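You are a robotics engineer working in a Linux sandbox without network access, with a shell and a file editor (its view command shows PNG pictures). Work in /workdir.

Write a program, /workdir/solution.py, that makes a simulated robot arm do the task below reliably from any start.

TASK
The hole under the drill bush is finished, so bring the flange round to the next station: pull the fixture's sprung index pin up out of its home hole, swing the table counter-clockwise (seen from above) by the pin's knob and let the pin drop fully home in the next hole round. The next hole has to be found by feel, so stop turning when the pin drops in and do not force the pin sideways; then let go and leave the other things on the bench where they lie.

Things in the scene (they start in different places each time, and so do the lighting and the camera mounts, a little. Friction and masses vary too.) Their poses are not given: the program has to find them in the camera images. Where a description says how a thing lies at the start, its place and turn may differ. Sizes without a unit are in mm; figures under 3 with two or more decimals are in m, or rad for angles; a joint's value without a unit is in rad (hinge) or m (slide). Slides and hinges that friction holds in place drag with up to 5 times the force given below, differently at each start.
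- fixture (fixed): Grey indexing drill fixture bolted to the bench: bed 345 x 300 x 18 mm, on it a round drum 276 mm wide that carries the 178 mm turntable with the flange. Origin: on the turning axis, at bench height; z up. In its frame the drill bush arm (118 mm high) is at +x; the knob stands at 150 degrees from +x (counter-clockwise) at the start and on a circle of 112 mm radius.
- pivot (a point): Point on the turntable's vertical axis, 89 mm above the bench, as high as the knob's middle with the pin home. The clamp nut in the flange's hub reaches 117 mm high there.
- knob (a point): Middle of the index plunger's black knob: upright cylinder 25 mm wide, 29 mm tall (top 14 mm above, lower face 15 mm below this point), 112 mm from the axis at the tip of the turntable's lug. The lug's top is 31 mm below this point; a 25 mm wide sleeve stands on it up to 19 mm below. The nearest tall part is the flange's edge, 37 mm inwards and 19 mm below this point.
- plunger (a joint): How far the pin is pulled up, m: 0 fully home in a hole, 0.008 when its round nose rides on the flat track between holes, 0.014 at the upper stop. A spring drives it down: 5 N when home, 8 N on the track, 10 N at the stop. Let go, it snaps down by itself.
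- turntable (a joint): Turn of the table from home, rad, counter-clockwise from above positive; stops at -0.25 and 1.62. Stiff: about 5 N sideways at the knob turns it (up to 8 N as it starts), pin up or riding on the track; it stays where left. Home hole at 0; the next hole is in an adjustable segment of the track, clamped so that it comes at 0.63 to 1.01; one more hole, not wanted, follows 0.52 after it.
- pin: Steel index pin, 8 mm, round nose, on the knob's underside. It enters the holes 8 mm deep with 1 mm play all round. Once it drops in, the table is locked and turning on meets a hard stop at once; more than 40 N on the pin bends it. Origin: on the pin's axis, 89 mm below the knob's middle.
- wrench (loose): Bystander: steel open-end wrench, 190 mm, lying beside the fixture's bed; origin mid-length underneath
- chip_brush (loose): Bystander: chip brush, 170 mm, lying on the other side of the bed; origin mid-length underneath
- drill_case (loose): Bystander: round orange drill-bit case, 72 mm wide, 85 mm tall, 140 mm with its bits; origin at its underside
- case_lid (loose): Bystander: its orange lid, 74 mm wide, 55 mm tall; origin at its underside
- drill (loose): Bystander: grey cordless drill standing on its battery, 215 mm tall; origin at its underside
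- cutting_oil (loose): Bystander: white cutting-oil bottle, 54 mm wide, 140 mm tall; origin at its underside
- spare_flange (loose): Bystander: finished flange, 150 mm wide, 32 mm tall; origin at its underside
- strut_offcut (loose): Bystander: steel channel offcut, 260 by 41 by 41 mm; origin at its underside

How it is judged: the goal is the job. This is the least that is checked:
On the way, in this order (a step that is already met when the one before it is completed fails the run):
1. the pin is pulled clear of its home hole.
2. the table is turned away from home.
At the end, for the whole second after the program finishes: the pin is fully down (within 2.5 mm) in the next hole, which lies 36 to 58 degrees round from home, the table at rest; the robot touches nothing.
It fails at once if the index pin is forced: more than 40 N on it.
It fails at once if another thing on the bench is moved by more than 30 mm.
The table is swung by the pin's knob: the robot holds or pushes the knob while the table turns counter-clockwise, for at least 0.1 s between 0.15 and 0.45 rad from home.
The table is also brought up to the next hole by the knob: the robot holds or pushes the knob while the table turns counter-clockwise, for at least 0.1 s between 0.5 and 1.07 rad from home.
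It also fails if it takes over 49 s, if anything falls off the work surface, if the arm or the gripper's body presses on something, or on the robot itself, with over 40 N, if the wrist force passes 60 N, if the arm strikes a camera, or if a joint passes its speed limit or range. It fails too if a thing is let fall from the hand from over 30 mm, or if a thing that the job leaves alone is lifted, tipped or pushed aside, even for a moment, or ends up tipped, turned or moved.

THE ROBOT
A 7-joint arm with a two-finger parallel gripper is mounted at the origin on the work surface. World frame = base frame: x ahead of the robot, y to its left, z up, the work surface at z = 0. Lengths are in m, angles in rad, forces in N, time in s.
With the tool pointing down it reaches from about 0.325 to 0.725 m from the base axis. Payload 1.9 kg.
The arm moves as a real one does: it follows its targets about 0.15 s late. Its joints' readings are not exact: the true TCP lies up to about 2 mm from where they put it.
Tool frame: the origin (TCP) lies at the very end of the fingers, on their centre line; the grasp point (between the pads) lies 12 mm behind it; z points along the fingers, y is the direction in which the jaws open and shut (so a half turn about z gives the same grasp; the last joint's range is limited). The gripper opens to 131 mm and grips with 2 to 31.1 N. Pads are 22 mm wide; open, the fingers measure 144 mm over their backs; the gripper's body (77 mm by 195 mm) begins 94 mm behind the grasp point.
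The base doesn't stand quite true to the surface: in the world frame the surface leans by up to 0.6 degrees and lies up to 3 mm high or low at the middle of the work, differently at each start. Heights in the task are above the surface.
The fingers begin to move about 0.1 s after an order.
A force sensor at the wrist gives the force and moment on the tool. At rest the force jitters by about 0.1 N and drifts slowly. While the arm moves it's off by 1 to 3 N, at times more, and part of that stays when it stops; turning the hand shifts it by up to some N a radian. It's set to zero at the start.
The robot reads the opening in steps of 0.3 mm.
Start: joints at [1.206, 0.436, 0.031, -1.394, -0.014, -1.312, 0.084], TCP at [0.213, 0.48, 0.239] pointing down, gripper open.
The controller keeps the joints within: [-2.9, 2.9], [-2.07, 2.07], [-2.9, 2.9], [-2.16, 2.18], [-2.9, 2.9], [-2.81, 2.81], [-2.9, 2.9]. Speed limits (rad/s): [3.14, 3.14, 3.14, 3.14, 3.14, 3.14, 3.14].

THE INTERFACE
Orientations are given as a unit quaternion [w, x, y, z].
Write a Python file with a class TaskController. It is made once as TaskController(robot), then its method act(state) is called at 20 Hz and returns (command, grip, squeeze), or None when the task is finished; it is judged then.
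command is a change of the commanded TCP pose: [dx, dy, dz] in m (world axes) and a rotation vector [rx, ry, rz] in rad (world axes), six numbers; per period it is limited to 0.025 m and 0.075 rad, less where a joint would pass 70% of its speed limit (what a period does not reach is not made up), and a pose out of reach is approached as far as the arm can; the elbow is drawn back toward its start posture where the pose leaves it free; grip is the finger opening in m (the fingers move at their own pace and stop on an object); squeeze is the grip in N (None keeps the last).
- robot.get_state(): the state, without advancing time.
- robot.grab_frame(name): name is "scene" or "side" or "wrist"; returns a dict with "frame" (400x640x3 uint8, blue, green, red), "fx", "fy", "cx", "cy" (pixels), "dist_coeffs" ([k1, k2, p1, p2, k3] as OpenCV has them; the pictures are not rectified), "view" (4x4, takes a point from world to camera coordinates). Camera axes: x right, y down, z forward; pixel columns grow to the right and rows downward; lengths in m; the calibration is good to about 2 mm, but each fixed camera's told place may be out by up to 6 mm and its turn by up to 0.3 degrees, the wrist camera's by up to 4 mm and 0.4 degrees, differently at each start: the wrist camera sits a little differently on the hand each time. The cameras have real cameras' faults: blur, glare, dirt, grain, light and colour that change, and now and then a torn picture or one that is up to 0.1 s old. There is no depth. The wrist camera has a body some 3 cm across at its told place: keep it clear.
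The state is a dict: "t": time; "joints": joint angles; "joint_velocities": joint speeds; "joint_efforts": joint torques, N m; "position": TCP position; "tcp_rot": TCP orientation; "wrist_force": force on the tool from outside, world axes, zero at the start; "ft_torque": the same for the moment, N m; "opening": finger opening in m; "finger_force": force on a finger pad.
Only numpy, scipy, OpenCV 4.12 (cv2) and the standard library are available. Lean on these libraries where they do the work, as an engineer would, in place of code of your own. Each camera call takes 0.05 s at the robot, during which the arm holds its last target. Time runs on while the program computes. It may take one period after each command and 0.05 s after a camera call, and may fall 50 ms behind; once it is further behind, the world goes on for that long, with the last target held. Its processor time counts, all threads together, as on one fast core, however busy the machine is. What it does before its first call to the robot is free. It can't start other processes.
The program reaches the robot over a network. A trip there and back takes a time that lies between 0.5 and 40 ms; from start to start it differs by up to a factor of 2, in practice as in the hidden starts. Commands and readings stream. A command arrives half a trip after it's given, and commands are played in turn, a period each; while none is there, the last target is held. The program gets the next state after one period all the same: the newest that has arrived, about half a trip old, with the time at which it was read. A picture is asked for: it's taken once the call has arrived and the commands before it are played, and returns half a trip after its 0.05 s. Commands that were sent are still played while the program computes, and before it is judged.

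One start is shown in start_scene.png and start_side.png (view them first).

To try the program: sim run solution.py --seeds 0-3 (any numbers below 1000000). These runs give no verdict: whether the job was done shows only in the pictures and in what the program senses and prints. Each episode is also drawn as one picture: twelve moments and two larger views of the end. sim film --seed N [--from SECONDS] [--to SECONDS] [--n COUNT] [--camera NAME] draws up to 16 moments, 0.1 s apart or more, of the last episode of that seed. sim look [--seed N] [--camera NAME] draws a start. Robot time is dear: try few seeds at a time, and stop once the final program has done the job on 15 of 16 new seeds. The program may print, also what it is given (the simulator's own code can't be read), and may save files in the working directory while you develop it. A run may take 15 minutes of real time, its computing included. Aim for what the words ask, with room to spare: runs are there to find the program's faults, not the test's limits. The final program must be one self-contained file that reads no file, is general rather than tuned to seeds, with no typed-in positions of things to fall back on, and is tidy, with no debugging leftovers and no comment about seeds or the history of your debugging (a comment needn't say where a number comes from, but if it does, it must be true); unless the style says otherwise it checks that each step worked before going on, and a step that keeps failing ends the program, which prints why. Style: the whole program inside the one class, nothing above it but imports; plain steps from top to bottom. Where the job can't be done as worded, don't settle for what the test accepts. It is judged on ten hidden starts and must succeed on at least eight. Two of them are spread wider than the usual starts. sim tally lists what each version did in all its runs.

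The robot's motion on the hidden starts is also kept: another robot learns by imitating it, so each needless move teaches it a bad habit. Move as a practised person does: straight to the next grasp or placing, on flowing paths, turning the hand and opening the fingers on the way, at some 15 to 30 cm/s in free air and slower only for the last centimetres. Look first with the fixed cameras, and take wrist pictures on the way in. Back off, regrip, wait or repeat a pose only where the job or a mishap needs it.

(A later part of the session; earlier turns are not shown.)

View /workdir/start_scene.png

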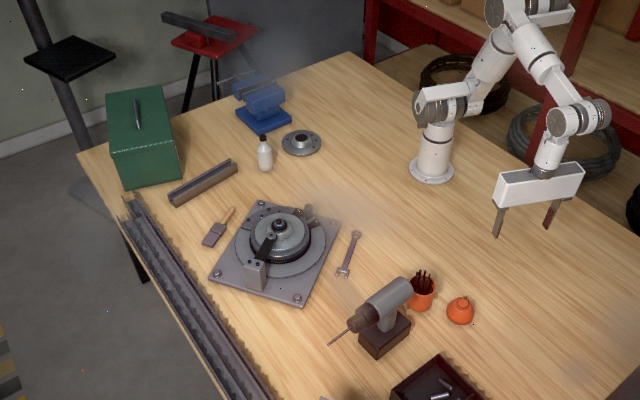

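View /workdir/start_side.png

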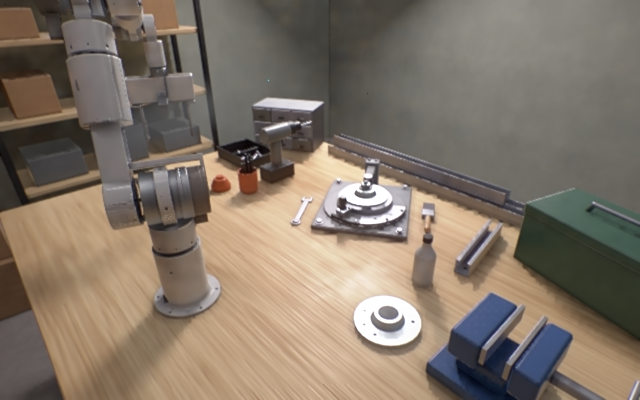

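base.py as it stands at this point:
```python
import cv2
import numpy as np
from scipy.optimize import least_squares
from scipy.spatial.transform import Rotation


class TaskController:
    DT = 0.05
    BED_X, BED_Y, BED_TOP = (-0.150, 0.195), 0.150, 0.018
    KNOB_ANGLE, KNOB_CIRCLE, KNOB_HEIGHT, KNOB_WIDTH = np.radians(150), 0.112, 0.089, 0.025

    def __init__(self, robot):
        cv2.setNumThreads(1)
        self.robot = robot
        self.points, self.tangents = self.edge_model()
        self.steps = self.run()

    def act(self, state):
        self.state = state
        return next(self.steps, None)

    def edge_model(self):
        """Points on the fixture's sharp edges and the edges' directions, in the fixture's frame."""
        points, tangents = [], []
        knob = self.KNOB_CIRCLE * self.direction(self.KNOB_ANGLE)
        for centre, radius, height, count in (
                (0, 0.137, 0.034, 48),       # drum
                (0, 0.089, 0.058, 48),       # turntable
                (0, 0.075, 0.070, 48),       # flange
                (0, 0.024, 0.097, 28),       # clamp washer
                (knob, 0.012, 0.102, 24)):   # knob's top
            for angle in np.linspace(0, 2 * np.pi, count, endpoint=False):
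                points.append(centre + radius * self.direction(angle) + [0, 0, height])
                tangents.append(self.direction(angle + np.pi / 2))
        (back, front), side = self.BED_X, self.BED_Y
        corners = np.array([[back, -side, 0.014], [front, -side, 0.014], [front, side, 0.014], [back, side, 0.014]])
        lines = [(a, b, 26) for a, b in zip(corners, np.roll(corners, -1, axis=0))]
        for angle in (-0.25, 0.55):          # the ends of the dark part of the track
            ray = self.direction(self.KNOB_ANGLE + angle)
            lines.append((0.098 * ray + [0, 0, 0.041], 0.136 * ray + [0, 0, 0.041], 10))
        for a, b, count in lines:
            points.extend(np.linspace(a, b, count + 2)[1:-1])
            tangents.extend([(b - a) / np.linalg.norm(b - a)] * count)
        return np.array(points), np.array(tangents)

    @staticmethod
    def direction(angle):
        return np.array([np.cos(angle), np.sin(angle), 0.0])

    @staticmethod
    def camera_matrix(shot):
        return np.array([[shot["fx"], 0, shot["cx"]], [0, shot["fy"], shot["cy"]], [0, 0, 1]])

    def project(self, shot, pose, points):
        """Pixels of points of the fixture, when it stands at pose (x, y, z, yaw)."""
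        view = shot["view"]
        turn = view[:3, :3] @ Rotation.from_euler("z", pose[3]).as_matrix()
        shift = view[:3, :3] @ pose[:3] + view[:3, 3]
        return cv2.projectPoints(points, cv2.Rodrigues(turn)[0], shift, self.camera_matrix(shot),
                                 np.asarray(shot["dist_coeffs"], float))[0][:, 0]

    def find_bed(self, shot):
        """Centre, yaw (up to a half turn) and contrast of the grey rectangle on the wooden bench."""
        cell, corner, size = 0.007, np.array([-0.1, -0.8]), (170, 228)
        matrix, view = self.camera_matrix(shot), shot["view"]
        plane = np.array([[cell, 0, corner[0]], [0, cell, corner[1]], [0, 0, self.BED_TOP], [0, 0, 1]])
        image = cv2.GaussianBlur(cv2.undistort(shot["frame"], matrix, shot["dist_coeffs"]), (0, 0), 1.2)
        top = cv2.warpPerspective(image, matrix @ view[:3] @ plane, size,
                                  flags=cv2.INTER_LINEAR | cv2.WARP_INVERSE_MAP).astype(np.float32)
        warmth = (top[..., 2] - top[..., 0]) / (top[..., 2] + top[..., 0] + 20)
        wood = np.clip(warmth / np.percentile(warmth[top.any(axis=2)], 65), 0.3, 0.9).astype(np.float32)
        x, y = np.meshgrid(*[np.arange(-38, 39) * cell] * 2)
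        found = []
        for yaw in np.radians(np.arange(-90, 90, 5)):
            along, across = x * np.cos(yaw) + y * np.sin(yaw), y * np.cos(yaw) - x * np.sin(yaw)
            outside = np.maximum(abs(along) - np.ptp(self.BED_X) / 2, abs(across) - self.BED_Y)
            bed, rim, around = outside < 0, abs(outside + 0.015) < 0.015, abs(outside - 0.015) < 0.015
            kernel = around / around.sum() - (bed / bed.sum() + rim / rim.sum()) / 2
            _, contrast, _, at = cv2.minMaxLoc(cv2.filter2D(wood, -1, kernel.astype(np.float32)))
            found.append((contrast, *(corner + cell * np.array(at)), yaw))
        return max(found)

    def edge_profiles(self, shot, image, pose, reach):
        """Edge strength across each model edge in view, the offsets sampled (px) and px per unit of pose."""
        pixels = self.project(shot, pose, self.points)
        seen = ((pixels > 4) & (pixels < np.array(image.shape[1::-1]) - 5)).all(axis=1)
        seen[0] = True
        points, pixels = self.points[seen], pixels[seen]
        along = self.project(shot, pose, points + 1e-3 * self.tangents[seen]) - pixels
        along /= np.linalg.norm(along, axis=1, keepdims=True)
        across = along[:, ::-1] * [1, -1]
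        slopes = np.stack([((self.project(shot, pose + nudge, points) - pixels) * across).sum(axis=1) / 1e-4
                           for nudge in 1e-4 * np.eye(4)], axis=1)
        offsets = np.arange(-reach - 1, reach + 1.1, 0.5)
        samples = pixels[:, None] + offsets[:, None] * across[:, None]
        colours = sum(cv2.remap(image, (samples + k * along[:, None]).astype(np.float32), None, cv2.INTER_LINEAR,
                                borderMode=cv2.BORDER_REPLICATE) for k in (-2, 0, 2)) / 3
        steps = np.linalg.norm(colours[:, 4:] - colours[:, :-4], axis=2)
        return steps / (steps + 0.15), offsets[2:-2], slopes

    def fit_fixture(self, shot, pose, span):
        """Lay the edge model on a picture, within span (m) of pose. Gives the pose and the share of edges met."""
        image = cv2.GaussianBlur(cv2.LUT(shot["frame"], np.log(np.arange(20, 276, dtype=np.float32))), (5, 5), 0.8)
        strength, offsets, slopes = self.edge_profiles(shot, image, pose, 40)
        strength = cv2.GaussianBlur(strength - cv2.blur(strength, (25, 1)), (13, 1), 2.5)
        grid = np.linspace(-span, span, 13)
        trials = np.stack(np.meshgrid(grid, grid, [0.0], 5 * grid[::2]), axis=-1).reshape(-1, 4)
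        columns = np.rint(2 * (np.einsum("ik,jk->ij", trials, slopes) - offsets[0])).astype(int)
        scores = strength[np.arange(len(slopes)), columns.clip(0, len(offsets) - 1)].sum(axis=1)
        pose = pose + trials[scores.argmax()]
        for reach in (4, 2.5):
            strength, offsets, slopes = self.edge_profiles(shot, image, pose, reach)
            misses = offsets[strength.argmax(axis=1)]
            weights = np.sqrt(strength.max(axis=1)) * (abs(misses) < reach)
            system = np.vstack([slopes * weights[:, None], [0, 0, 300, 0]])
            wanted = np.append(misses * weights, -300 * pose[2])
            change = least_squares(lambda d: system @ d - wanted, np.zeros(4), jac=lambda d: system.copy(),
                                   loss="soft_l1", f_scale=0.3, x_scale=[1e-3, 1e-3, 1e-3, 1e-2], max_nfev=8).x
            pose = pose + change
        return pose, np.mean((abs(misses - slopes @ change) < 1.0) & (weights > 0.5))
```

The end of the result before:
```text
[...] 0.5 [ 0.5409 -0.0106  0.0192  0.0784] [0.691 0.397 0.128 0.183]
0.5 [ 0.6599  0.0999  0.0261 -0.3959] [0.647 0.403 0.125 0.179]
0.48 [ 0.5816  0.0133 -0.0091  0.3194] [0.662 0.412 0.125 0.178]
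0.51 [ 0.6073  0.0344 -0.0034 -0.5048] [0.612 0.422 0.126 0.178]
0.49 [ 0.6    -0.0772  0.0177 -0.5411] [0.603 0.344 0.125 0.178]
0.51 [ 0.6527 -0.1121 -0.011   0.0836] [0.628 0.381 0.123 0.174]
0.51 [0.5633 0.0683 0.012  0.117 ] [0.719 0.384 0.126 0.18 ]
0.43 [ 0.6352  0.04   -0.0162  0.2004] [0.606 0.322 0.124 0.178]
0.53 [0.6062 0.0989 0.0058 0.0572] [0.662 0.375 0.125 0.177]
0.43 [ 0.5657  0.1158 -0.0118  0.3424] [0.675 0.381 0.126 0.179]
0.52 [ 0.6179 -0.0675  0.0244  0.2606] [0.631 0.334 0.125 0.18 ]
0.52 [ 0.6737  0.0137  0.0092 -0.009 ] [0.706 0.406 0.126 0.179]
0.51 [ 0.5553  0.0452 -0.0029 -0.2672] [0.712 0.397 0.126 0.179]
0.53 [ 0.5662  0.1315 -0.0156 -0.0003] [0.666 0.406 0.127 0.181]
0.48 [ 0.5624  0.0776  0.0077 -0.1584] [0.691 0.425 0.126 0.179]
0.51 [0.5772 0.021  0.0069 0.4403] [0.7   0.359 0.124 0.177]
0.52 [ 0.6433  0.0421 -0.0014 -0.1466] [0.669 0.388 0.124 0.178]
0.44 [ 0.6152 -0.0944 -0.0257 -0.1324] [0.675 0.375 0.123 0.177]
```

```bash
cd /workdir; python3 - <<'E'
s=open('base.py').read()
s=s.replace("def fit_fixture(self, shot, pose, span):","def fit_fixture(self, shot, pose, height_weight):")
s=s.replace("grid = np.linspace(-span, span, 13)","grid = np.linspace(-0.018, 0.018, 13)")
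s=s.replace("5 * grid[::2]","np.linspace(-0.07, 0.07, 9)")
s=s.replace("[0, 0, 300, 0]","[0, 0, height_weight, 0]").replace("-300 * pose[2]","-height_weight * pose[2]")
open('base.py','w').write(s)
E
{ cat base.py; cat <<'E'

    def send(self, position, yaw):
        step = position - self.target
        step *= min(1, 0.02 / (np.linalg.norm(step) + 1e-9))
        turn = np.clip(yaw - self.yaw, -0.07, 0.07)
        self.target, self.yaw = self.target + step, self.yaw + turn
        self.log.append(dict(self.state, cmd=self.target.copy(), cyaw=self.yaw, ph=self.ph, sq=self.squeeze, off=self.offset.copy()))
        return np.r_[step, 0, 0, turn], self.grip, self.squeeze

    @staticmethod
    def ease(u, ramp=0.35):
        u = float(np.clip(u, 0, 1))
        if u > 0.5:
            return 1 - TaskController.ease(1 - u, ramp)
        return (u * u / (2 * ramp) if u < ramp else u - ramp / 2) / (1 - ramp)

    def run(self):
        import pickle, time
        self.log=[]; self.pics=[]
        yield from self.run2()
        pickle.dump(dict(log=self.log,pics=self.pics,pose=self.pose),open('d/probe_%d.pkl'%int(time.time()*1000),'wb'))

    def run2(self):
        shot = self.robot.grab_frame("scene")
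        c, x, y, a = self.find_bed(shot)
        pose, q = max((self.fit_fixture(shot, np.array([x, y, 0, b]) - 0.0225 * np.append(self.direction(b), 0), 1e4) for b in (a, a + np.pi)), key=lambda r: r[1])
        print(pose, q)
        st = self.state
        self.target = start = st["position"].copy()
        self.yaw = yaw0 = Rotation.from_quat(st["tcp_rot"], scalar_first=True).as_euler("xyz")[2]
        self.squeeze = 8; self.ph='app'; self.offset=np.zeros(3)
        grasp = lambda p: np.r_[p[:2] + 0.112 * self.direction(p[3] + self.KNOB_ANGLE)[:2], p[2] / 2 + 0.081, p[3] + self.KNOB_ANGLE - np.pi]
        goal = grasp(pose)
        T1 = max(np.linalg.norm(goal[:2] - start[:2]) / 0.21, abs(goal[3] - yaw0) / 0.9)
        t0, T2 = T1 - 0.7, 1.9
        looks = [0.165, 0.135, 0.11]; fits = []; sent = [start] * 4
        t = 0
        while t < t0 + T2 + 0.2:
            t += self.DT
            goal += 0.3 * (grasp(pose) - goal)
            u = self.ease(t / T1); v = np.clip((t - t0) / T2, 0, 1); v = 1 - (1 - v) ** 3 * (1 + 3 * v)
            p = start + (goal[:3] - start) * [u, u, v]
            if t > T1 + 0.2:
                self.offset += 0.2 * (self.state["position"] - sent[-4] - self.offset)
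            self.grip = 0.131 - 0.076 * u
            yield self.send(p - self.offset, yaw0 + (goal[3] - yaw0) * u)
            sent.append(self.target)
            if looks and p[2] < looks[0]:
                looks.pop(0)
                shot = self.robot.grab_frame("wrist"); self.pics.append(dict(shot,before=self.state))
                f, q = self.fit_fixture(shot, pose, 300); print(self.state['t'], self.state['position'], f, q)
                fits.append(f); pose = np.median(fits, axis=0)
        self.pose = pose
        print('goal', goal, self.state['position'], self.offset)
        F0 = np.mean([l['wrist_force'] for l in self.log[-3:]], axis=0)
        ang = pose[3] + self.KNOB_ANGLE
        er, et, ez = self.direction(ang), self.direction(ang + np.pi / 2), np.array([0, 0, 1.])
        self.ph = 'close'; self.grip = 0.0
        for i in range(30):
            F = self.state['wrist_force'] - F0
            if i == 20: self.squeeze = 30
            yield self.send(self.target + et * (F @ et) * 0.0003 * self.DT, self.yaw)
        def line(d, n, hold):
            for i in range(n): yield self.send(self.target + d / n, self.yaw)
            for i in range(hold): yield self.send(self.target, self.yaw)
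        self.ph = 'down'; yield from line(-0.0015 * ez, 3, 8)
        self.ph = 'lift'; yield from line(0.0135 * ez, 14, 8)
        self.ph = 'rad'; yield from line(0.001 * er, 2, 8); yield from line(-0.001 * er, 2, 3)
        centre = self.target - 0.112 * er; R = 0.112; z = z0 = self.target[2]; th = 0; y0 = self.yaw
        self.ph = 'swing'
        for i in range(150):
            F = self.state['wrist_force'] - F0
            er, et = self.direction(ang + th), self.direction(ang + th + np.pi / 2)
            v = min(0.04, 0.004 * (i + 1)) if th < 0.45 else 0.015
            th += v * self.DT / 0.112
            R += (F @ er) * 0.0003 * self.DT
            if th > 0.2: z += np.clip((F[2] - 2) * 0.0005, -0.008, 0.008) * self.DT
            yield self.send(np.r_[(centre + R * self.direction(ang + th))[:2], z], y0 + th)
            if th > 1.1 or -F @ et > 38: break
        self.ph = 'stop'; yield from line(0 * ez, 1, 10)
E
} > probe.py; sim run probe.py --seeds 2-3
```

```text
seed 2: ran (16.62 s, 0.06 s of it while the program computed)
  peaks (forces smoothed over 0.04 s; joint_speed as a share of its limit): {'wrist_N': 23.94, 'joint_speed': 0.2}
  printed:
    [ 5.64672697e-01 -1.01428989e-01 -9.25438757e-07 -8.71693645e-01] 0.675
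    2.9583 [0.54523921 0.01413271 0.18516887] [ 0.55895037 -0.11395511 -0.00562831 -0.86011785] 0.6769911504424779
    3.2083 [0.54537756 0.0074603  0.15687387] [ 0.55882411 -0.1147005  -0.00693959 -0.84918893] 0.5288888888888889
    3.4583 [5.41394479e-01 1.71978529e-04 1.29350371e-01] [ 0.55899844 -0.11369541 -0.00476736 -0.85575683] 0.6396396396396397
    goal [ 0.53764004 -0.00400086  0.07818578 -1.3793563 ] [ 0.53765998 -0.00404653  0.07821057] [0.00213251 0.00231923 0.0068132 ]
seed 3: ran (15.92 s, 0.06 s of it while the program computed)
  peaks (forces smoothed over 0.04 s; joint_speed as a share of its limit): {'wrist_N': 41.51, 'joint_speed': 0.2}
  printed:
    [ 5.87576559e-01 -3.75490737e-02  1.35859812e-06 -2.38988949e-01] 0.640625
    2.6583 [0.50665422 0.04418652 0.18170724] [ 0.58078929 -0.03941286 -0.00773286 -0.2201593 ] 0.6833333333333333
    2.9083 [0.50620465 0.04107162 0.15205459] [ 0.57973239 -0.03759958 -0.00412046 -0.21191856] 0.7148936170212766
    3.1667 [0.50174102 0.0385897  0.12568284] [ 0.57983216 -0.03766321 -0.00373274 -0.21174668] 0.7105263157894737
    goal [ 0.49678711  0.03748518  0.07893905 -0.73552228] [0.49671617 0.03744581 0.07873893] [0.00191182 0.0019262  0.00202392]
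seed 2 drawn, picture: /workdir/pics/film_8_2.png
seed 3 drawn, picture: /workdir/pics/film_8_3.png
2 run
```

```bash
cd /workdir; python3 -c "import matplotlib; print(matplotlib.__version__)"; cat > show.py <<'E'
import sys,pickle,glob,numpy as np
from scipy.spatial.transform import Rotation as Rot
np.set_printoptions(precision=1,suppress=True,linewidth=200,floatmode='fixed')
for f in sys.argv[1:]:
    d=pickle.load(open(f,'rb'));q=d['pose'];a0=q[3]+np.radians(150);print(f)
    def pol(p):
        v=p[:2]-q[:2];return np.array([np.linalg.norm(v)*1e3-112,((np.arctan2(v[1],v[0])-a0+np.pi)%(2*np.pi)-np.pi)*112,p[2]*1e3])
    n=[i for i,l in enumerate(d['log']) if l['ph']!='app'][0]
    for l in d['log'][n-8:]:
        m=pol(l['position']);c=pol(l['cmd']+l['off']);a=a0+m[1]/112;F=l['wrist_force']
        print('%.2f %-5s'%(l['t'],l['ph']),'m',m,'c-m',c-m,'F',np.array([F[0]*np.cos(a)+F[1]*np.sin(a),-F[0]*np.sin(a)+F[1]*np.cos(a),F[2]]),'o%.1f f%.0f'%(l['opening']*1e3,l['finger_force']))
E
ls d/probe*; python3 show.py $(ls d/probe*|head -1)
```

```bash
cd /workdir; python3 show.py $(ls d/probe*|tail -1)
```

View /workdir/pics/film_8_2.png

```text
d/probe_1799214894201.pkl
d/probe_1799214895437.pkl
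d/probe_1799214894201.pkl
3.82 app   m [-0.1 -0.1 82.9] c-m [ 0.1  0.1 -3.8] F [-0.5 -0.0  0.1] o55.1 f0
3.87 app   m [-0.1 -0.1 81.7] c-m [ 0.1  0.1 -2.7] F [ 0.1  0.4 -0.2] o55.1 f0
3.92 app   m [-0.1 -0.1 80.8] c-m [ 0.1  0.1 -1.9] F [-0.2  0.1  0.1] o55.1 f0
3.97 app   m [-0.1 -0.0 80.1] c-m [ 0.1  0.0 -1.2] F [-0.1  0.3  0.1] o55.1 f0
4.02 app   m [-0.1  0.0 79.4] c-m [ 0.1 -0.0 -0.5] F [-0.5  0.3 -0.0] o55.1 f0
4.07 app   m [ 0.1  0.2 78.8] c-m [-0.1 -0.2  0.1] F [-0.4  0.4 -0.2] o55.1 f0
4.12 app   m [ 0.2  0.2 78.5] c-m [-0.2 -0.2  0.4] F [-0.2  0.5 -0.1] o55.1 f0
4.17 app   m [ 0.1  0.2 78.6] c-m [-0.1 -0.2  0.3] F [-0.2  0.4  0.1] o55.1 f0
4.22 close m [ 0.0  0.1 78.7] c-m [-0.0 -0.1  0.2] F [-0.3  0.3 -0.1] o55.1 f0
4.27 close m [-0.0  0.0 78.9] c-m [ 0.0 -0.0  0.1] F [-0.3  0.1 -0.0] o55.1 f0
4.32 close m [-0.0 -0.0 79.0] c-m [ 0.0  0.0 -0.0] F [-0.3  0.4 -0.0] o55.1 f0
4.37 close m [-0.0 -0.1 79.0] c-m [ 0.0  0.1 -0.1] F [-0.2  0.5  0.0] o50.3 f0
4.42 close m [-0.0 -0.1 79.1] c-m [ 0.0  0.1 -0.2] F [-0.2  0.5 -0.1] o41.9 f0
4.47 close m [-0.0 -0.1 79.1] c-m [ 0.0  0.1 -0.2] F [-0.1  0.4 -0.1] o31.8 f0
4.52 close m [-0.0 -0.8 79.2] c-m [ 0.0  0.8 -0.2] F [-0.2  0.1 -3.3] o24.8 f8
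4.57 close m [-0.1 -0.7 79.1] c-m [ 0.0  0.7 -0.2] F [-0.4 -0.3 -0.5] o24.8 f8
4.62 close m [-0.1 -0.7 79.1] c-m [ 0.1  0.7 -0.2] F [-0.4 -0.3 -0.6] o24.8 f8
4.67 close m [-0.1 -0.7 79.1] c-m [ 0.1  0.7 -0.2] F [-0.5 -0.5 -1.0] o24.8 f8
4.72 close m [-0.1 -0.7 79.1] c-m [ 0.1  0.7 -0.2] F [-0.4 -0.5 -1.0] o24.8 f8
4.77 close m [-0.1 -0.7 79.1] c-m [ 0.1  0.7 -0.2] F [-0.6 -0.7 -1.1] o24.8 f8
4.82 close m [-0.1 -0.7 79.1] c-m [ 0.1  0.6 -0.2] F [-0.5 -0.8 -1.1] o24.8 f8
4.87 close m [-0.1 -0.7 79.1] c-m [ 0.1  0.6 -0.2] F [-0.4 -0.9 -1.2] o24.8 f8
4.92 close m [-0.1 -0.7 79.1] c-m [ 0.1  0.6 -0.2] F [-0.5 -0.9 -1.4] o24.8 f8
4.97 close m [-0.1 -0.7 79.1] c-m [ 0.1  0.6 -0.2] F [-0.6 -1.1 -1.4] o24.8 f8
5.02 close m [-0.1 -0.7 79.1] c-m [ 0.1  0.5 -0.2] F [-0.6 -1.0 -1.5] o24.8 f8
5.07 close m [-0.1 -0.7 79.1] c-m [ 0.1  0.5 -0.2] F [-0.8 -1.2 -1.5] o24.8 f8
5.12 close m [-0.1 -0.7 79.1] c-m [ 0.1  0.5 -0.2] F [-0.8 -1.3 -1.5] o24.8 f8
5.17 close m [-0.1 -0.7 79.1] c-m [ 0.1  0.4 -0.2] F [-0.7 -1.3 -1.8] o24.8 f8
5.22 close m [-0.1 -0.7 79.1] c-m [ 0.1  0.4 -0.2] F [-0.6 -1.3 -1.8] o24.8 f8
5.27 close m [-0.1 -0.7 79.1] c-m [ 0.1  0.4 -0.2] F [-0.8 -1.5 -1.9] o24.4 f30
5.32 close m [-0.1 -0.7 79.1] c-m [ 0.1  0.4 -0.2] F [-0.7 -1.3 -1.8] o24.4 f30
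5.37 close m [-0.1 -0.7 79.1] c-m [ 0.1  0.3 -0.2] F [-0.7 -1.6 -1.9] o24.4 f30
5.42 close m [-0.1 -0.7 79.1] c-m [ 0.1  0.3 -0.2] F [-0.8 -1.5 -2.0] o24.4 f30
5.47 close m [-0.1 -0.7 79.1] c-m [ 0.1  0.3 -0.2] F [-0.7 -1.6 -2.1] o24.4 f30
5.52 close m [-0.1 -0.7 79.1] c-m [ 0.1  0.2 -0.2] F [-0.6 -1.8 -2.0] o24.4 f30
5.57 close m [-0.1 -0.7 79.1] c-m [ 0.1  0.2 -0.2] F [-0.8 -1.6 -2.1] o24.4 f30
5.62 close m [-0.1 -0.7 79.1] c-m [ 0.1  0.2 -0.2] F [-0.9 -1.6 -2.2] o24.4 f30
5.67 close m [-0.1 -0.7 79.1] c-m [ 0.1  0.1 -0.2] F [-0.8 -1.5 -2.0] o24.4 f30
5.72 down  m [-0.1 -0.7 79.1] c-m [ 0.1  0.1 -0.7] F [-0.9 -1.6 -2.1] o24.4 f30
5.77 down  m [-0.1 -0.7 79.1] c-m [ 0.1  0.1 -1.2] F [-0.7 -1.6 -2.0] o24.4 f30
5.82 down  m [-0.1 -0.7 79.1] c-m [ 0.1  0.1 -1.7] F [-0.8 -1.6 -1.5] o24.4 f30
5.87 down  m [-0.1 -0.7 79.1] c-m [ 0.1  0.1 -1.7] F [-0.4 -1.5 -0.1] o24.4 f30
5.92 down  m [-0.1 -0.7 79.1] c-m [ 0.1  0.1 -1.7] F [ 0.2 -1.1  1.8] o24.4 f30
5.97 down  m [-0.1 -0.7 79.1] c-m [ 0.1  0.1 -1.7] F [ 0.7 -1.0  3.5] o24.4 f30
6.02 down  m [-0.1 -0.7 79.1] c-m [ 0.1  0.1 -1.6] F [ 1.1 -0.8  4.6] o24.4 f30
6.07 down  m [-0.1 -0.7 79.1] c-m [ 0.1  0.1 -1.6] F [ 1.5 -0.4  5.8] o24.4 f30
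6.12 down  m [-0.1 -0.7 79.1] c-m [ 0.1  0.1 -1.6] F [ 1.4 -0.3  6.4] o24.4 f30
6.17 down  m [-0.1 -0.7 79.1] c-m [ 0.1  0.2 -1.6] F [ 1.6 -0.5  6.5] o24.4 f30
6.22 down  m [-0.1 -0.7 79.1] c-m [ 0.1  0.1 -1.6] F [ 1.6 -0.2  6.7] o24.4 f30
6.27 lift  m [-0.1 -0.7 79.1] c-m [ 0.1  0.1 -0.7] F [ 1.5 -0.4  6.5] o24.4 f30
6.32 lift  m [-0.1 -0.7 79.1] c-m [0.1 0.1 0.3] F [ 1.5 -0.4  6.5] o24.4 f30
6.37 lift  m [-0.1 -0.7 79.1] c-m [0.1 0.1 1.3] F [ 1.3 -0.4  5.4] o24.4 f30
6.42 lift  m [-0.1 -0.7 79.1] c-m [0.1 0.1 2.2] F [ 0.8 -0.7  2.9] o24.4 f30
6.47 lift  m [-0.1 -0.7 79.1] c-m [0.1 0.1 3.1] F [ 0.0 -1.1  0.1] o24.4 f30
6.52 lift  m [-0.1 -0.7 79.2] c-m [0.1 0.1 4.1] F [-0.9 -1.3 -3.3] o24.4 f30
6.57 lift  m [-0.1 -0.7 79.2] c-m [0.1 0.1 5.0] F [-2.0 -2.4 -6.4] o24.4 f30
6.62 lift  m [-0.0 -0.6 79.8] c-m [0.0 0.1 5.4] F [-2.5 -3.0 -6.7] o24.4 f30
6.67 lift  m [-0.0 -0.6 81.0] c-m [0.0 0.1 5.1] F [-2.7 -3.2 -7.1] o24.4 f30
6.72 lift  m [-0.0 -0.6 82.2] c-m [0.0 0.1 4.9] F [-2.6 -2.9 -7.7] o24.4 f30
6.77 lift  m [-0.0 -0.6 83.3] c-m [0.0 0.1 4.7] F [-2.9 -3.4 -8.1] o24.4 f30
6.82 lift  m [-0.0 -0.6 84.5] c-m [0.0 0.0 4.5] F [-3.1 -2.8 -8.4] o24.4 f30
6.87 lift  m [-0.0 -0.6 85.6] c-m [0.0 0.0 4.4] F [-3.1 -3.1 -9.2] o24.4 f30
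6.92 lift  m [ 0.0 -0.6 86.6] c-m [-0.0  0.0  4.3] F [-3.5 -3.2 -9.3] o24.4 f30
6.97 lift  m [ 0.0 -0.6 87.7] c-m [-0.0  0.0  3.3] F [-3.2 -3.3 -9.7] o24.4 f30
7.02 lift  m [ 0.0 -0.5 88.7] c-m [-0.0  0.0  2.2] F [-3.6 -3.1 -9.9] o24.4 f30
7.07 lift  m [ 0.0 -0.5 89.6] c-m [-0.0 -0.0  1.3] F [-3.5 -2.9 -9.9] o24.4 f30
7.12 lift  m [ 0.0 -0.5 90.2] c-m [-0.0 -0.0  0.7] F [ -3.4  -3.2 -10.4] o24.4 f30
7.17 lift  m [ 0.0 -0.5 90.5] c-m [-0.0 -0.0  0.5] F [ -3.5  -2.9 -10.5] o24.4 f30
7.22 lift  m [ 0.0 -0.5 90.7] c-m [-0.0 -0.0  0.3] F [ -3.6  -2.9 -10.7] o24.4 f30
7.27 lift  m [ 0.0 -0.5 90.8] c-m [-0.0 -0.0  0.2] F [ -3.4  -3.0 -10.5] o24.4 f30
7.32 lift  m [ 0.0 -0.5 90.9] c-m [-0.0 -0.0  0.0] F [ -3.2  -2.7 -10.7] o24.4 f30
7.37 rad   m [ 0.0 -0.5 91.0] c-m [ 0.5 -0.0 -0.0] F [ -3.1  -2.7 -10.6] o24.4 f30
7.42 rad   m [ 0.0 -0.5 91.1] c-m [ 1.0 -0.0 -0.1] F [ -2.9  -2.5 -10.7] o24.4 f30
7.47 rad   m [ 0.0 -0.5 91.1] c-m [ 1.0 -0.0 -0.2] F [ -3.2  -2.6 -10.8] o24.4 f30
7.52 rad   m [ 0.0 -0.5 91.2] c-m [ 1.0 -0.0 -0.3] F [ -3.8  -2.8 -10.9] o24.4 f30
7.57 rad   m [ 0.0 -0.5 91.3] c-m [ 1.0 -0.0 -0.4] F [ -4.1  -2.6 -11.0] o24.4 f30
7.62 rad   m [ 0.0 -0.5 91.4] c-m [ 1.0 -0.0 -0.5] F [ -4.3  -2.6 -10.7] o24.4 f30
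7.67 rad   m [ 0.0 -0.5 91.4] c-m [ 1.0 -0.0 -0.5] F [ -4.4  -2.6 -10.7] o24.4 f30
7.72 rad   m [ 0.0 -0.5 91.4] c-m [ 1.0 -0.0 -0.5] F [ -4.6  -2.4 -10.8] o24.4 f30
7.77 rad   m [ 0.0 -0.5 91.5] c-m [ 1.0 -0.0 -0.5] F [ -4.7  -2.7 -10.8] o24.4 f30
7.82 rad   m [ 0.0 -0.5 91.5] c-m [ 1.0 -0.0 -0.5] F [ -4.7  -2.7 -10.6] o24.4 f30
7.87 rad   m [ 0.0 -0.5 91.5] c-m [ 0.5 -0.0 -0.5] F [ -4.7  -2.6 -10.8] o24.4 f30
7.92 rad   m [ 0.0 -0.5 91.5] c-m [-0.0 -0.0 -0.5] F [ -4.6  -2.6 -10.8] o24.4 f30
7.97 rad   m [ 0.0 -0.5 91.5] c-m [-0.0 -0.0 -0.5] F [ -4.5  -2.7 -10.6] o24.4 f30
8.02 rad   m [ 0.0 -0.5 91.4] c-m [-0.0 -0.0 -0.4] F [ -4.1  -2.6 -10.5] o24.4 f30
8.07 rad   m [ 0.0 -0.5 91.2] c-m [-0.0 -0.0 -0.3] F [ -4.1  -2.8 -10.6] o24.4 f30
8.12 swing m [ 0.0 -0.5 91.2] c-m [-0.1  0.2 -0.3] F [ -4.0  -2.5 -10.6] o24.4 f30
8.17 swing m [ 0.0 -0.5 91.1] c-m [-0.1  0.6 -0.2] F [ -3.7  -2.6 -10.7] o24.4 f30
8.22 swing m [ 0.0 -0.5 91.1] c-m [-0.2  1.2 -0.1] F [ -3.7  -2.5 -10.7] o24.4 f30
8.27 swing m [ 0.0 -0.5 91.1] c-m [-0.2  2.0 -0.2] F [ -3.6  -2.5 -10.6] o24.4 f30
8.32 swing m [ 0.0 -0.5 91.2] c-m [-0.3  3.0 -0.2] F [ -3.7  -2.8 -10.6] o24.4 f30
8.37 swing m [ 0.0 -0.5 91.3] c-m [-0.4  4.2 -0.3] F [ -3.7  -3.5 -10.5] o24.4 f30
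8.42 swing m [ 0.0 -0.5 91.3] c-m [-0.4  5.5 -0.4] F [ -3.7  -4.3 -10.8] o24.4 f30
8.47 swing m [ 0.0 -0.5 91.4] c-m [-0.5  7.1 -0.5] F [ -3.6  -5.4 -10.7] o24.4 f30
8.52 swing m [ 0.0  0.1 91.5] c-m [-0.5  8.4 -0.6] F [ -3.9  -5.9 -10.5] o24.4 f30
8.57 swing m [ 0.0  1.5 91.5] c-m [-0.6  9.0 -0.6] F [ -3.6  -5.7 -10.9] o24.4 f30
8.62 swing m [ 0.0  2.9 91.5] c-m [-0.7  9.5 -0.5] F [ -3.1  -5.4 -10.7] o24.4 f30
8.67 swing m [ 0.0  4.4 91.5] c-m [-0.8 10.0 -0.5] F [ -3.2  -5.5 -10.3] o24.4 f30
8.72 swing m [ 0.1  6.2 91.5] c-m [-0.8 10.3 -0.5] F [ -3.0  -5.3 -11.0] o24.4 f30
8.77 swing m [ 0.1  8.1 91.5] c-m [-0.9 10.4 -0.5] F [ -2.6  -5.5 -10.7] o24.4 f30
8.82 swing m [ 0.1 10.0 91.5] c-m [-1.0 10.5 -0.5] F [ -3.0  -5.4 -10.9] o24.4 f30
8.87 swing m [ 0.1 11.9 91.4] c-m [-1.0 10.5 -0.8] F [ -2.7  -4.9 -11.0] o24.4 f30
8.92 swing m [ 0.1 13.9 91.4] c-m [-1.1 10.6 -1.1] F [ -3.2  -5.1 -10.7] o24.4 f30
8.97 swing m [ 0.1 15.9 91.4] c-m [-1.2 10.6 -1.4] F [ -3.5  -5.4 -11.0] o24.4 f30
9.02 swing m [ 0.2 17.8 91.2] c-m [-1.3 10.6 -1.6] F [ -3.1  -5.4 -10.8] o24.4 f30
9.07 swing m [ 0.2 19.8 91.0] c-m [-1.4 10.6 -1.6] F [ -2.7  -5.8 -10.5] o24.4 f30
9.12 swing m [ 0.2 21.8 90.7] c-m [-1.4 10.7 -1.7] F [ -3.2  -5.3 -10.6] o24.4 f30
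9.17 swing m [ 0.2 23.8 90.4] c-m [-1.5 10.7 -1.7] F [-2.7 -5.4 -9.8] o24.4 f30
9.22 swing m [ 0.2 25.8 90.1] c-m [-1.6 10.7 -1.7] F [ -2.2  -5.2 -10.0] o24.4 f30
9.27 swing m [ 0.3 27.8 89.8] c-m [-1.6 10.7 -1.6] F [ -2.0  -5.0 -10.1] o24.4 f30
9.32 swing m [ 0.3 29.7 89.5] c-m [-1.7 10.7 -1.6] F [ -2.3  -4.3 -10.0] o24.4 f30
9.37 swing m [ 0.3 31.7 89.2] c-m [-1.8 10.8 -1.6] F [-1.7 -4.9 -9.8] o24.4 f30
9.42 swing m [ 0.3 33.7 88.9] c-m [-1.8 10.8 -1.6] F [-1.4 -4.8 -9.6] o24.4 f30
9.47 swing m [ 0.3 35.7 88.6] c-m [-1.9 10.8 -1.6] F [-2.1 -4.5 -9.2] o24.4 f30
9.52 swing m [ 0.4 37.7 88.3] c-m [-1.9 10.8 -1.6] F [-2.1 -4.6 -9.3] o24.4 f30
9.57 swing m [ 0.4 39.7 88.0] c-m [-2.0 10.8 -1.5] F [-2.2 -4.3 -8.7] o24.4 f30
9.62 swing m [ 0.4 41.6 87.7] c-m [-2.1  9.6 -1.5] F [-1.6 -4.5 -9.1] o24.4 f30
9.67 swing m [ 0.4 43.6 87.4] c-m [-2.1  8.4 -1.5] F [-1.9 -4.5 -8.9] o24.4 f30
9.72 swing m [ 0.4 45.5 87.1] c-m [-2.2  7.2 -1.5] F [-1.7 -4.4 -9.1] o24.4 f30
9.77 swing m [ 0.5 47.0 86.9] c-m [-2.2  6.5 -1.5] F [-1.7 -4.7 -8.6] o24.4 f30
9.82 swing m [ 0.4 47.9 86.7] c-m [-2.3  6.4 -1.6] F [-1.4 -5.0 -7.5] o24.4 f30
9.87 swing m [ 0.4 48.5 86.7] c-m [-2.3  6.5 -1.8] F [-0.7 -5.1 -6.5] o24.4 f30
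9.92 swing m [ 0.4 49.2 86.6] c-m [-2.3  6.5 -1.9] F [-0.5 -5.2 -5.3] o24.4 f30
9.97 swing m [ 0.4 49.9 86.6] c-m [-2.3  6.6 -2.0] F [-0.3 -5.0 -4.8] o24.4 f30
10.02 swing m [ 0.4 50.5 86.6] c-m [-2.3  6.8 -2.1] F [ 0.3 -5.7 -3.8] o24.4 f30
10.07 swing m [ 0.5 51.1 86.5] c-m [-2.3  6.9 -2.2] F [ 0.4 -5.9 -2.9] o24.4 f30
10.12 swing m [ 0.5 51.9 86.5] c-m [-2.3  6.9 -2.3] F [ 0.8 -5.6 -2.4] o24.4 f30
10.17 swing m [ 0.5 52.5 86.4] c-m [-2.3  7.1 -2.3] F [ 0.8 -5.9 -1.6] o24.4 f30
10.22 swing m [ 0.5 53.1 86.4] c-m [-2.3  7.2 -2.4] F [ 1.0 -5.6 -0.9] o24.4 f30
10.27 swing m [ 0.4 53.9 86.4] c-m [-2.3  7.2 -2.5] F [ 0.4 -5.6 -0.7] o24.4 f30
10.32 swing m [ 0.4 54.5 86.4] c-m [-2.3  7.3 -2.5] F [ 1.4 -5.6 -0.1] o24.4 f30
10.37 swing m [ 0.4 55.0 86.4] c-m [-2.2  7.5 -2.5] F [ 1.9 -6.2  0.1] o24.4 f30
10.42 swing m [ 0.4 55.5 86.4] c-m [-2.2  7.7 -2.6] F [ 1.8 -6.0  0.3] o24.4 f30
10.47 swing m [ 0.4 56.1 86.4] c-m [-2.1  7.9 -2.6] F [ 1.8 -6.5  0.7] o24.4 f30
10.52 swing m [ 0.3 56.7 86.4] c-m [-2.1  8.1 -2.6] F [ 1.8 -6.9  0.5] o24.4 f30
10.57 swing m [ 0.3 57.2 86.3] c-m [-2.1  8.3 -2.6] F [ 1.7 -7.2  1.1] o24.4 f30
10.62 swing m [ 0.3 57.8 86.3] c-m [-2.0  8.5 -2.6] F [ 1.8 -6.6  1.1] o24.4 f30
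10.67 swing m [ 0.3 58.3 86.3] c-m [-2.0  8.7 -2.6] F [ 1.7 -7.1  1.3] o24.4 f30
10.72 swing m [ 0.3 59.0 86.3] c-m [-2.0  8.8 -2.6] F [ 1.4 -7.4  1.1] o24.4 f30
10.77 swing m [ 0.3 59.7 86.3] c-m [-1.9  8.8 -2.6] F [ 1.7 -7.1  1.4] o24.4 f30
10.82 swing m [ 0.3 60.4 86.3] c-m [-1.9  8.9 -2.6] F [ 1.7 -7.6  1.9] o24.4 f30
10.87 swing m [ 0.3 61.0 86.3] c-m [-1.9  9.0 -2.6] F [ 1.8 -7.5  1.4] o24.4 f30
10.92 swing m [ 0.3 61.8 86.2] c-m [-1.9  9.0 -2.6] F [ 1.7 -7.0  1.7] o24.4 f30
10.97 swing m [ 0.3 62.6 86.2] c-m [-1.9  9.0 -2.6] F [ 1.6 -7.5  1.4] o24.4 f30
11.02 swing m [ 0.3 63.4 86.2] c-m [-1.9  9.0 -2.6] F [ 1.5 -7.4  1.6] o24.4 f30
11.07 swing m [ 0.3 64.0 86.2] c-m [-1.9  9.1 -2.5] F [ 1.5 -7.6  1.5] o24.4 f30
11.12 swing m [ 0.3 64.7 86.1] c-m [-1.9  9.1 -2.5] F [ 1.3 -7.8  1.4] o24.4 f30
11.17 swing m [ 0.3 65.4 86.1] c-m [-1.9  9.2 -2.5] F [ 1.6 -7.9  1.5] o24.4 f30
11.22 swing m [ 0.3 66.0 86.1] c-m [-1.9  9.3 -2.5] F [ 1.7 -7.7  2.0] o24.4 f30
11.27 swing m [ 0.3 66.7 86.1] c-m [-1.9  9.4 -2.5] F [ 1.8 -7.9  1.4] o24.4 f30
11.32 swing m [ 0.4 68.4 85.4] c-m [-1.9  8.4 -2.1] F [ 0.7 -5.7 -7.3] o24.4 f30
11.37 swing m [ 0.4 69.6 84.9] c-m [-2.0  7.9 -1.8] F [-0.8 -5.8 -6.9] o24.4 f30
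11.42 swing m [ 0.4 70.5 84.8] c-m [-2.0  7.8 -1.9] F [-1.2 -5.4 -8.0] o24.4 f30
11.47 swing m [ 0.4 71.3 84.5] c-m [-2.0  7.8 -1.9] F [-1.0 -5.5 -8.5] o24.4 f30
11.52 swing m [ 0.4 71.9 84.3] c-m [-2.1  7.9 -1.9] F [-1.3 -5.7 -8.4] o24.4 f30
11.57 swing m [ 0.4 72.6 84.1] c-m [-2.1  7.9 -2.0] F [-0.9 -5.8 -8.0] o24.4 f30
11.62 swing m [ 0.4 73.4 83.9] c-m [-2.1  7.9 -2.0] F [-1.2 -5.5 -8.0] o24.4 f30
11.67 swing m [ 0.4 74.2 83.6] c-m [-2.2  7.9 -2.0] F [-1.3 -5.5 -8.2] o24.4 f30
11.72 swing m [ 0.4 74.9 83.4] c-m [-2.2  7.9 -2.0] F [-0.9 -5.8 -8.0] o24.4 f30
11.77 swing m [ 0.4 75.7 83.1] c-m [-2.2  7.9 -2.0] F [-0.9 -5.3 -7.7] o24.4 f30
11.82 swing m [ 0.4 75.9 82.9] c-m [-2.3  8.5 -2.0] F [-0.5 -6.6 -7.1] o24.4 f30
11.87 swing m [ 0.4 75.9 82.7] c-m [-2.3  9.2 -2.1] F [-0.7 -7.5 -6.5] o24.4 f30
11.92 swing m [ 0.4 76.0 82.5] c-m [-2.2  9.8 -2.0] F [-0.9 -8.5 -5.6] o24.4 f30
11.97 swing m [ 0.3 76.0 82.3] c-m [-2.2 10.6 -2.0] F [-0.3 -9.2 -5.8] o24.4 f30
12.02 swing m [ 0.2 76.0 82.0] c-m [-2.1 11.3 -1.9] F [-0.2 -9.7 -5.5] o24.4 f30
12.07 swing m [ 0.1 76.0 81.8] c-m [-2.0 12.1 -1.9] F [ -0.0 -10.3  -5.4] o24.4 f30
12.12 swing m [ 0.0 76.0 81.6] c-m [-2.0 12.8 -1.8] F [  0.0 -11.4  -4.4] o24.4 f30
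12.17 swing m [-0.1 76.0 81.4] c-m [-1.9 13.6 -1.8] F [  0.1 -11.8  -3.9] o24.4 f30
12.22 swing m [-0.2 76.0 81.3] c-m [-1.8 14.4 -1.8] F [  0.1 -12.7  -3.8] o24.4 f30
12.27 swing m [-0.3 76.0 81.1] c-m [-1.7 15.1 -1.7] F [  0.6 -13.6  -3.2] o24.4 f30
12.32 swing m [-0.4 76.0 80.9] c-m [-1.7 15.9 -1.6] F [  0.1 -14.2  -3.2] o24.4 f30
12.37 swing m [-0.5 76.0 80.7] c-m [-1.6 16.6 -1.6] F [  0.6 -14.8  -2.7] o24.4 f30
12.42 swing m [-0.6 76.0 80.5] c-m [-1.5 17.4 -1.5] F [  0.3 -15.7  -2.5] o24.4 f30
12.47 swing m [-0.7 76.0 80.4] c-m [-1.4 18.2 -1.5] F [  0.4 -16.3  -2.5] o24.4 f30
12.52 swing m [-0.8 76.0 80.3] c-m [-1.4 18.9 -1.5] F [  0.8 -16.8  -2.0] o24.4 f30
12.57 swing m [-0.9 75.9 80.1] c-m [-1.3 19.7 -1.4] F [  0.8 -17.7  -1.9] o24.4 f30
12.62 swing m [-1.0 75.9 79.9] c-m [-1.2 20.5 -1.3] F [  0.8 -18.6  -1.9] o24.4 f30
12.67 swing m [-1.1 75.9 79.8] c-m [-1.2 21.2 -1.3] F [  1.2 -19.5  -1.4] o24.4 f30
12.72 swing m [-1.2 75.9 79.7] c-m [-1.1 22.0 -1.3] F [  1.5 -20.5  -0.6] o24.4 f30
12.77 swing m [-1.3 75.9 79.6] c-m [-1.1 22.8 -1.2] F [  1.8 -20.7  -0.3] o24.4 f30
12.82 swing m [-1.4 75.8 79.5] c-m [-1.0 23.6 -1.1] F [  2.6 -21.4  -0.2] o24.4 f30
12.87 swing m [-1.5 75.8 79.4] c-m [-1.0 24.3 -1.1] F [  2.6 -22.1   0.3] o24.4 f30
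12.92 swing m [-1.6 75.8 79.2] c-m [-1.0 25.1 -1.0] F [  2.1 -23.0  -0.4] o24.4 f30
12.97 swing m [-1.6 75.8 79.0] c-m [-0.9 25.9 -0.8] F [  2.4 -23.4  -0.6] o24.4 f30
13.02 swing m [-1.7 75.8 78.8] c-m [-0.9 26.6 -0.7] F [  2.8 -24.1  -0.3] o24.4 f30
13.07 swing m [-1.8 75.7 78.6] c-m [-0.9 27.4 -0.5] F [  3.1 -24.9  -0.6] o24.4 f30
13.12 swing m [-1.9 75.7 78.5] c-m [-0.8 28.2 -0.5] F [  3.3 -25.5  -0.5] o24.4 f30
13.17 swing m [-2.0 75.7 78.4] c-m [-0.8 29.0 -0.4] F [  3.3 -26.1   0.1] o24.4 f30
13.22 swing m [-2.0 75.7 78.3] c-m [-0.8 29.8 -0.4] F [  3.7 -26.7   0.9] o24.4 f30
13.27 swing m [-2.1 75.6 78.3] c-m [-0.8 30.5 -0.4] F [  4.1 -27.5   1.2] o24.4 f30
13.32 swing m [-2.2 75.6 78.3] c-m [-0.7 31.3 -0.4] F [  4.4 -28.1   2.3] o24.4 f30
13.37 swing m [-2.3 75.6 78.3] c-m [-0.7 32.1 -0.3] F [  4.7 -29.0   2.6] o24.4 f30
13.42 swing m [-2.4 75.6 78.2] c-m [-0.7 32.9 -0.3] F [  5.0 -29.6   3.1] o24.4 f30
13.47 swing m [-2.5 75.5 78.2] c-m [-0.7 33.7 -0.2] F [  5.0 -30.4   3.6] o24.4 f30
13.52 swing m [-2.5 75.5 78.2] c-m [-0.7 34.4 -0.2] F [  5.6 -30.9   4.0] o24.4 f30
13.57 swing m [-2.6 75.5 78.2] c-m [-0.7 35.2 -0.1] F [  6.0 -31.8   4.1] o24.4 f30
13.62 swing m [-2.7 75.4 78.2] c-m [-0.7 36.0 -0.0] F [  6.1 -32.2   4.3] o24.4 f30
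13.67 swing m [-2.8 75.4 78.2] c-m [-0.6 36.8  0.1] F [  6.3 -33.1   4.8] o24.4 f30
13.72 swing m [-2.8 75.4 78.2] c-m [-0.6 37.6  0.2] F [  6.9 -33.6   4.8] o24.4 f30
13.77 swing m [-2.9 75.3 78.1] c-m [-0.6 38.4  0.2] F [  7.3 -34.0   5.3] o24.4 f30
13.82 swing m [-3.0 75.3 78.1] c-m [-0.6 39.2  0.3] F [  7.1 -34.7   5.4] o24.4 f30
13.87 swing m [-3.1 75.3 78.1] c-m [-0.6 39.9  0.4] F [  7.7 -35.5   5.3] o24.4 f30
13.92 swing m [-3.1 75.2 78.1] c-m [-0.7 40.7  0.5] F [  7.8 -36.3   5.5] o24.4 f30
13.97 swing m [-3.2 75.2 78.1] c-m [-0.7 41.5  0.7] F [  8.2 -36.8   5.7] o24.4 f30
14.02 swing m [-3.3 75.2 78.1] c-m [-0.7 42.3  0.8] F [  8.6 -37.5   6.0] o24.4 f30
14.07 stop  m [-3.3 75.1 78.1] c-m [-0.6 42.4  0.8] F [  9.2 -38.3   6.1] o24.4 f30
14.12 stop  m [-3.4 75.1 78.0] c-m [-0.6 42.4  0.8] F [  9.3 -39.0   6.2] o24.8 f30
14.17 stop  m [-3.5 75.0 78.0] c-m [-0.5 42.4  0.8] F [  9.4 -39.4   6.4] o24.8 f30
14.22 stop  m [-3.5 75.0 78.0] c-m [-0.5 42.5  0.8] F [  9.5 -39.4   6.4] o24.8 f30
14.27 stop  m [-3.5 75.0 78.0] c-m [-0.5 42.5  0.8] F [  9.8 -39.1   6.5] o24.8 f30
14.32 stop  m [-3.5 75.0 78.0] c-m [-0.4 42.5  0.8] F [  9.7 -39.3   6.8] o24.8 f30
14.37 stop  m [-3.5 75.0 78.0] c-m [-0.4 42.5  0.8] F [  9.5 -39.6   6.8] o24.8 f30
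14.42 stop  m [-3.5 75.0 78.0] c-m [-0.4 42.5  0.8] F [  9.7 -39.4   6.9] o24.8 f30
14.47 stop  m [-3.5 75.0 78.0] c-m [-0.4 42.5  0.8] F [  9.7 -39.5   6.8] o24.8 f30
14.52 stop  m [-3.5 75.0 78.0] c-m [-0.4 42.5  0.8] F [  9.7 -39.4   6.8] o24.8 f30
14.57 stop  m [-3.5 75.0 78.0] c-m [-0.4 42.5  0.8] F [  9.6 -39.5   6.6] o24.8 f30
Traceback (most recent call last):
  File "<string>", line 1, in <module>
    import matplotlib; print(matplotlib.__version__)
    ^^^^^^^^^^^^^^^^^
ModuleNotFoundError: No module named 'matplotlib'
```

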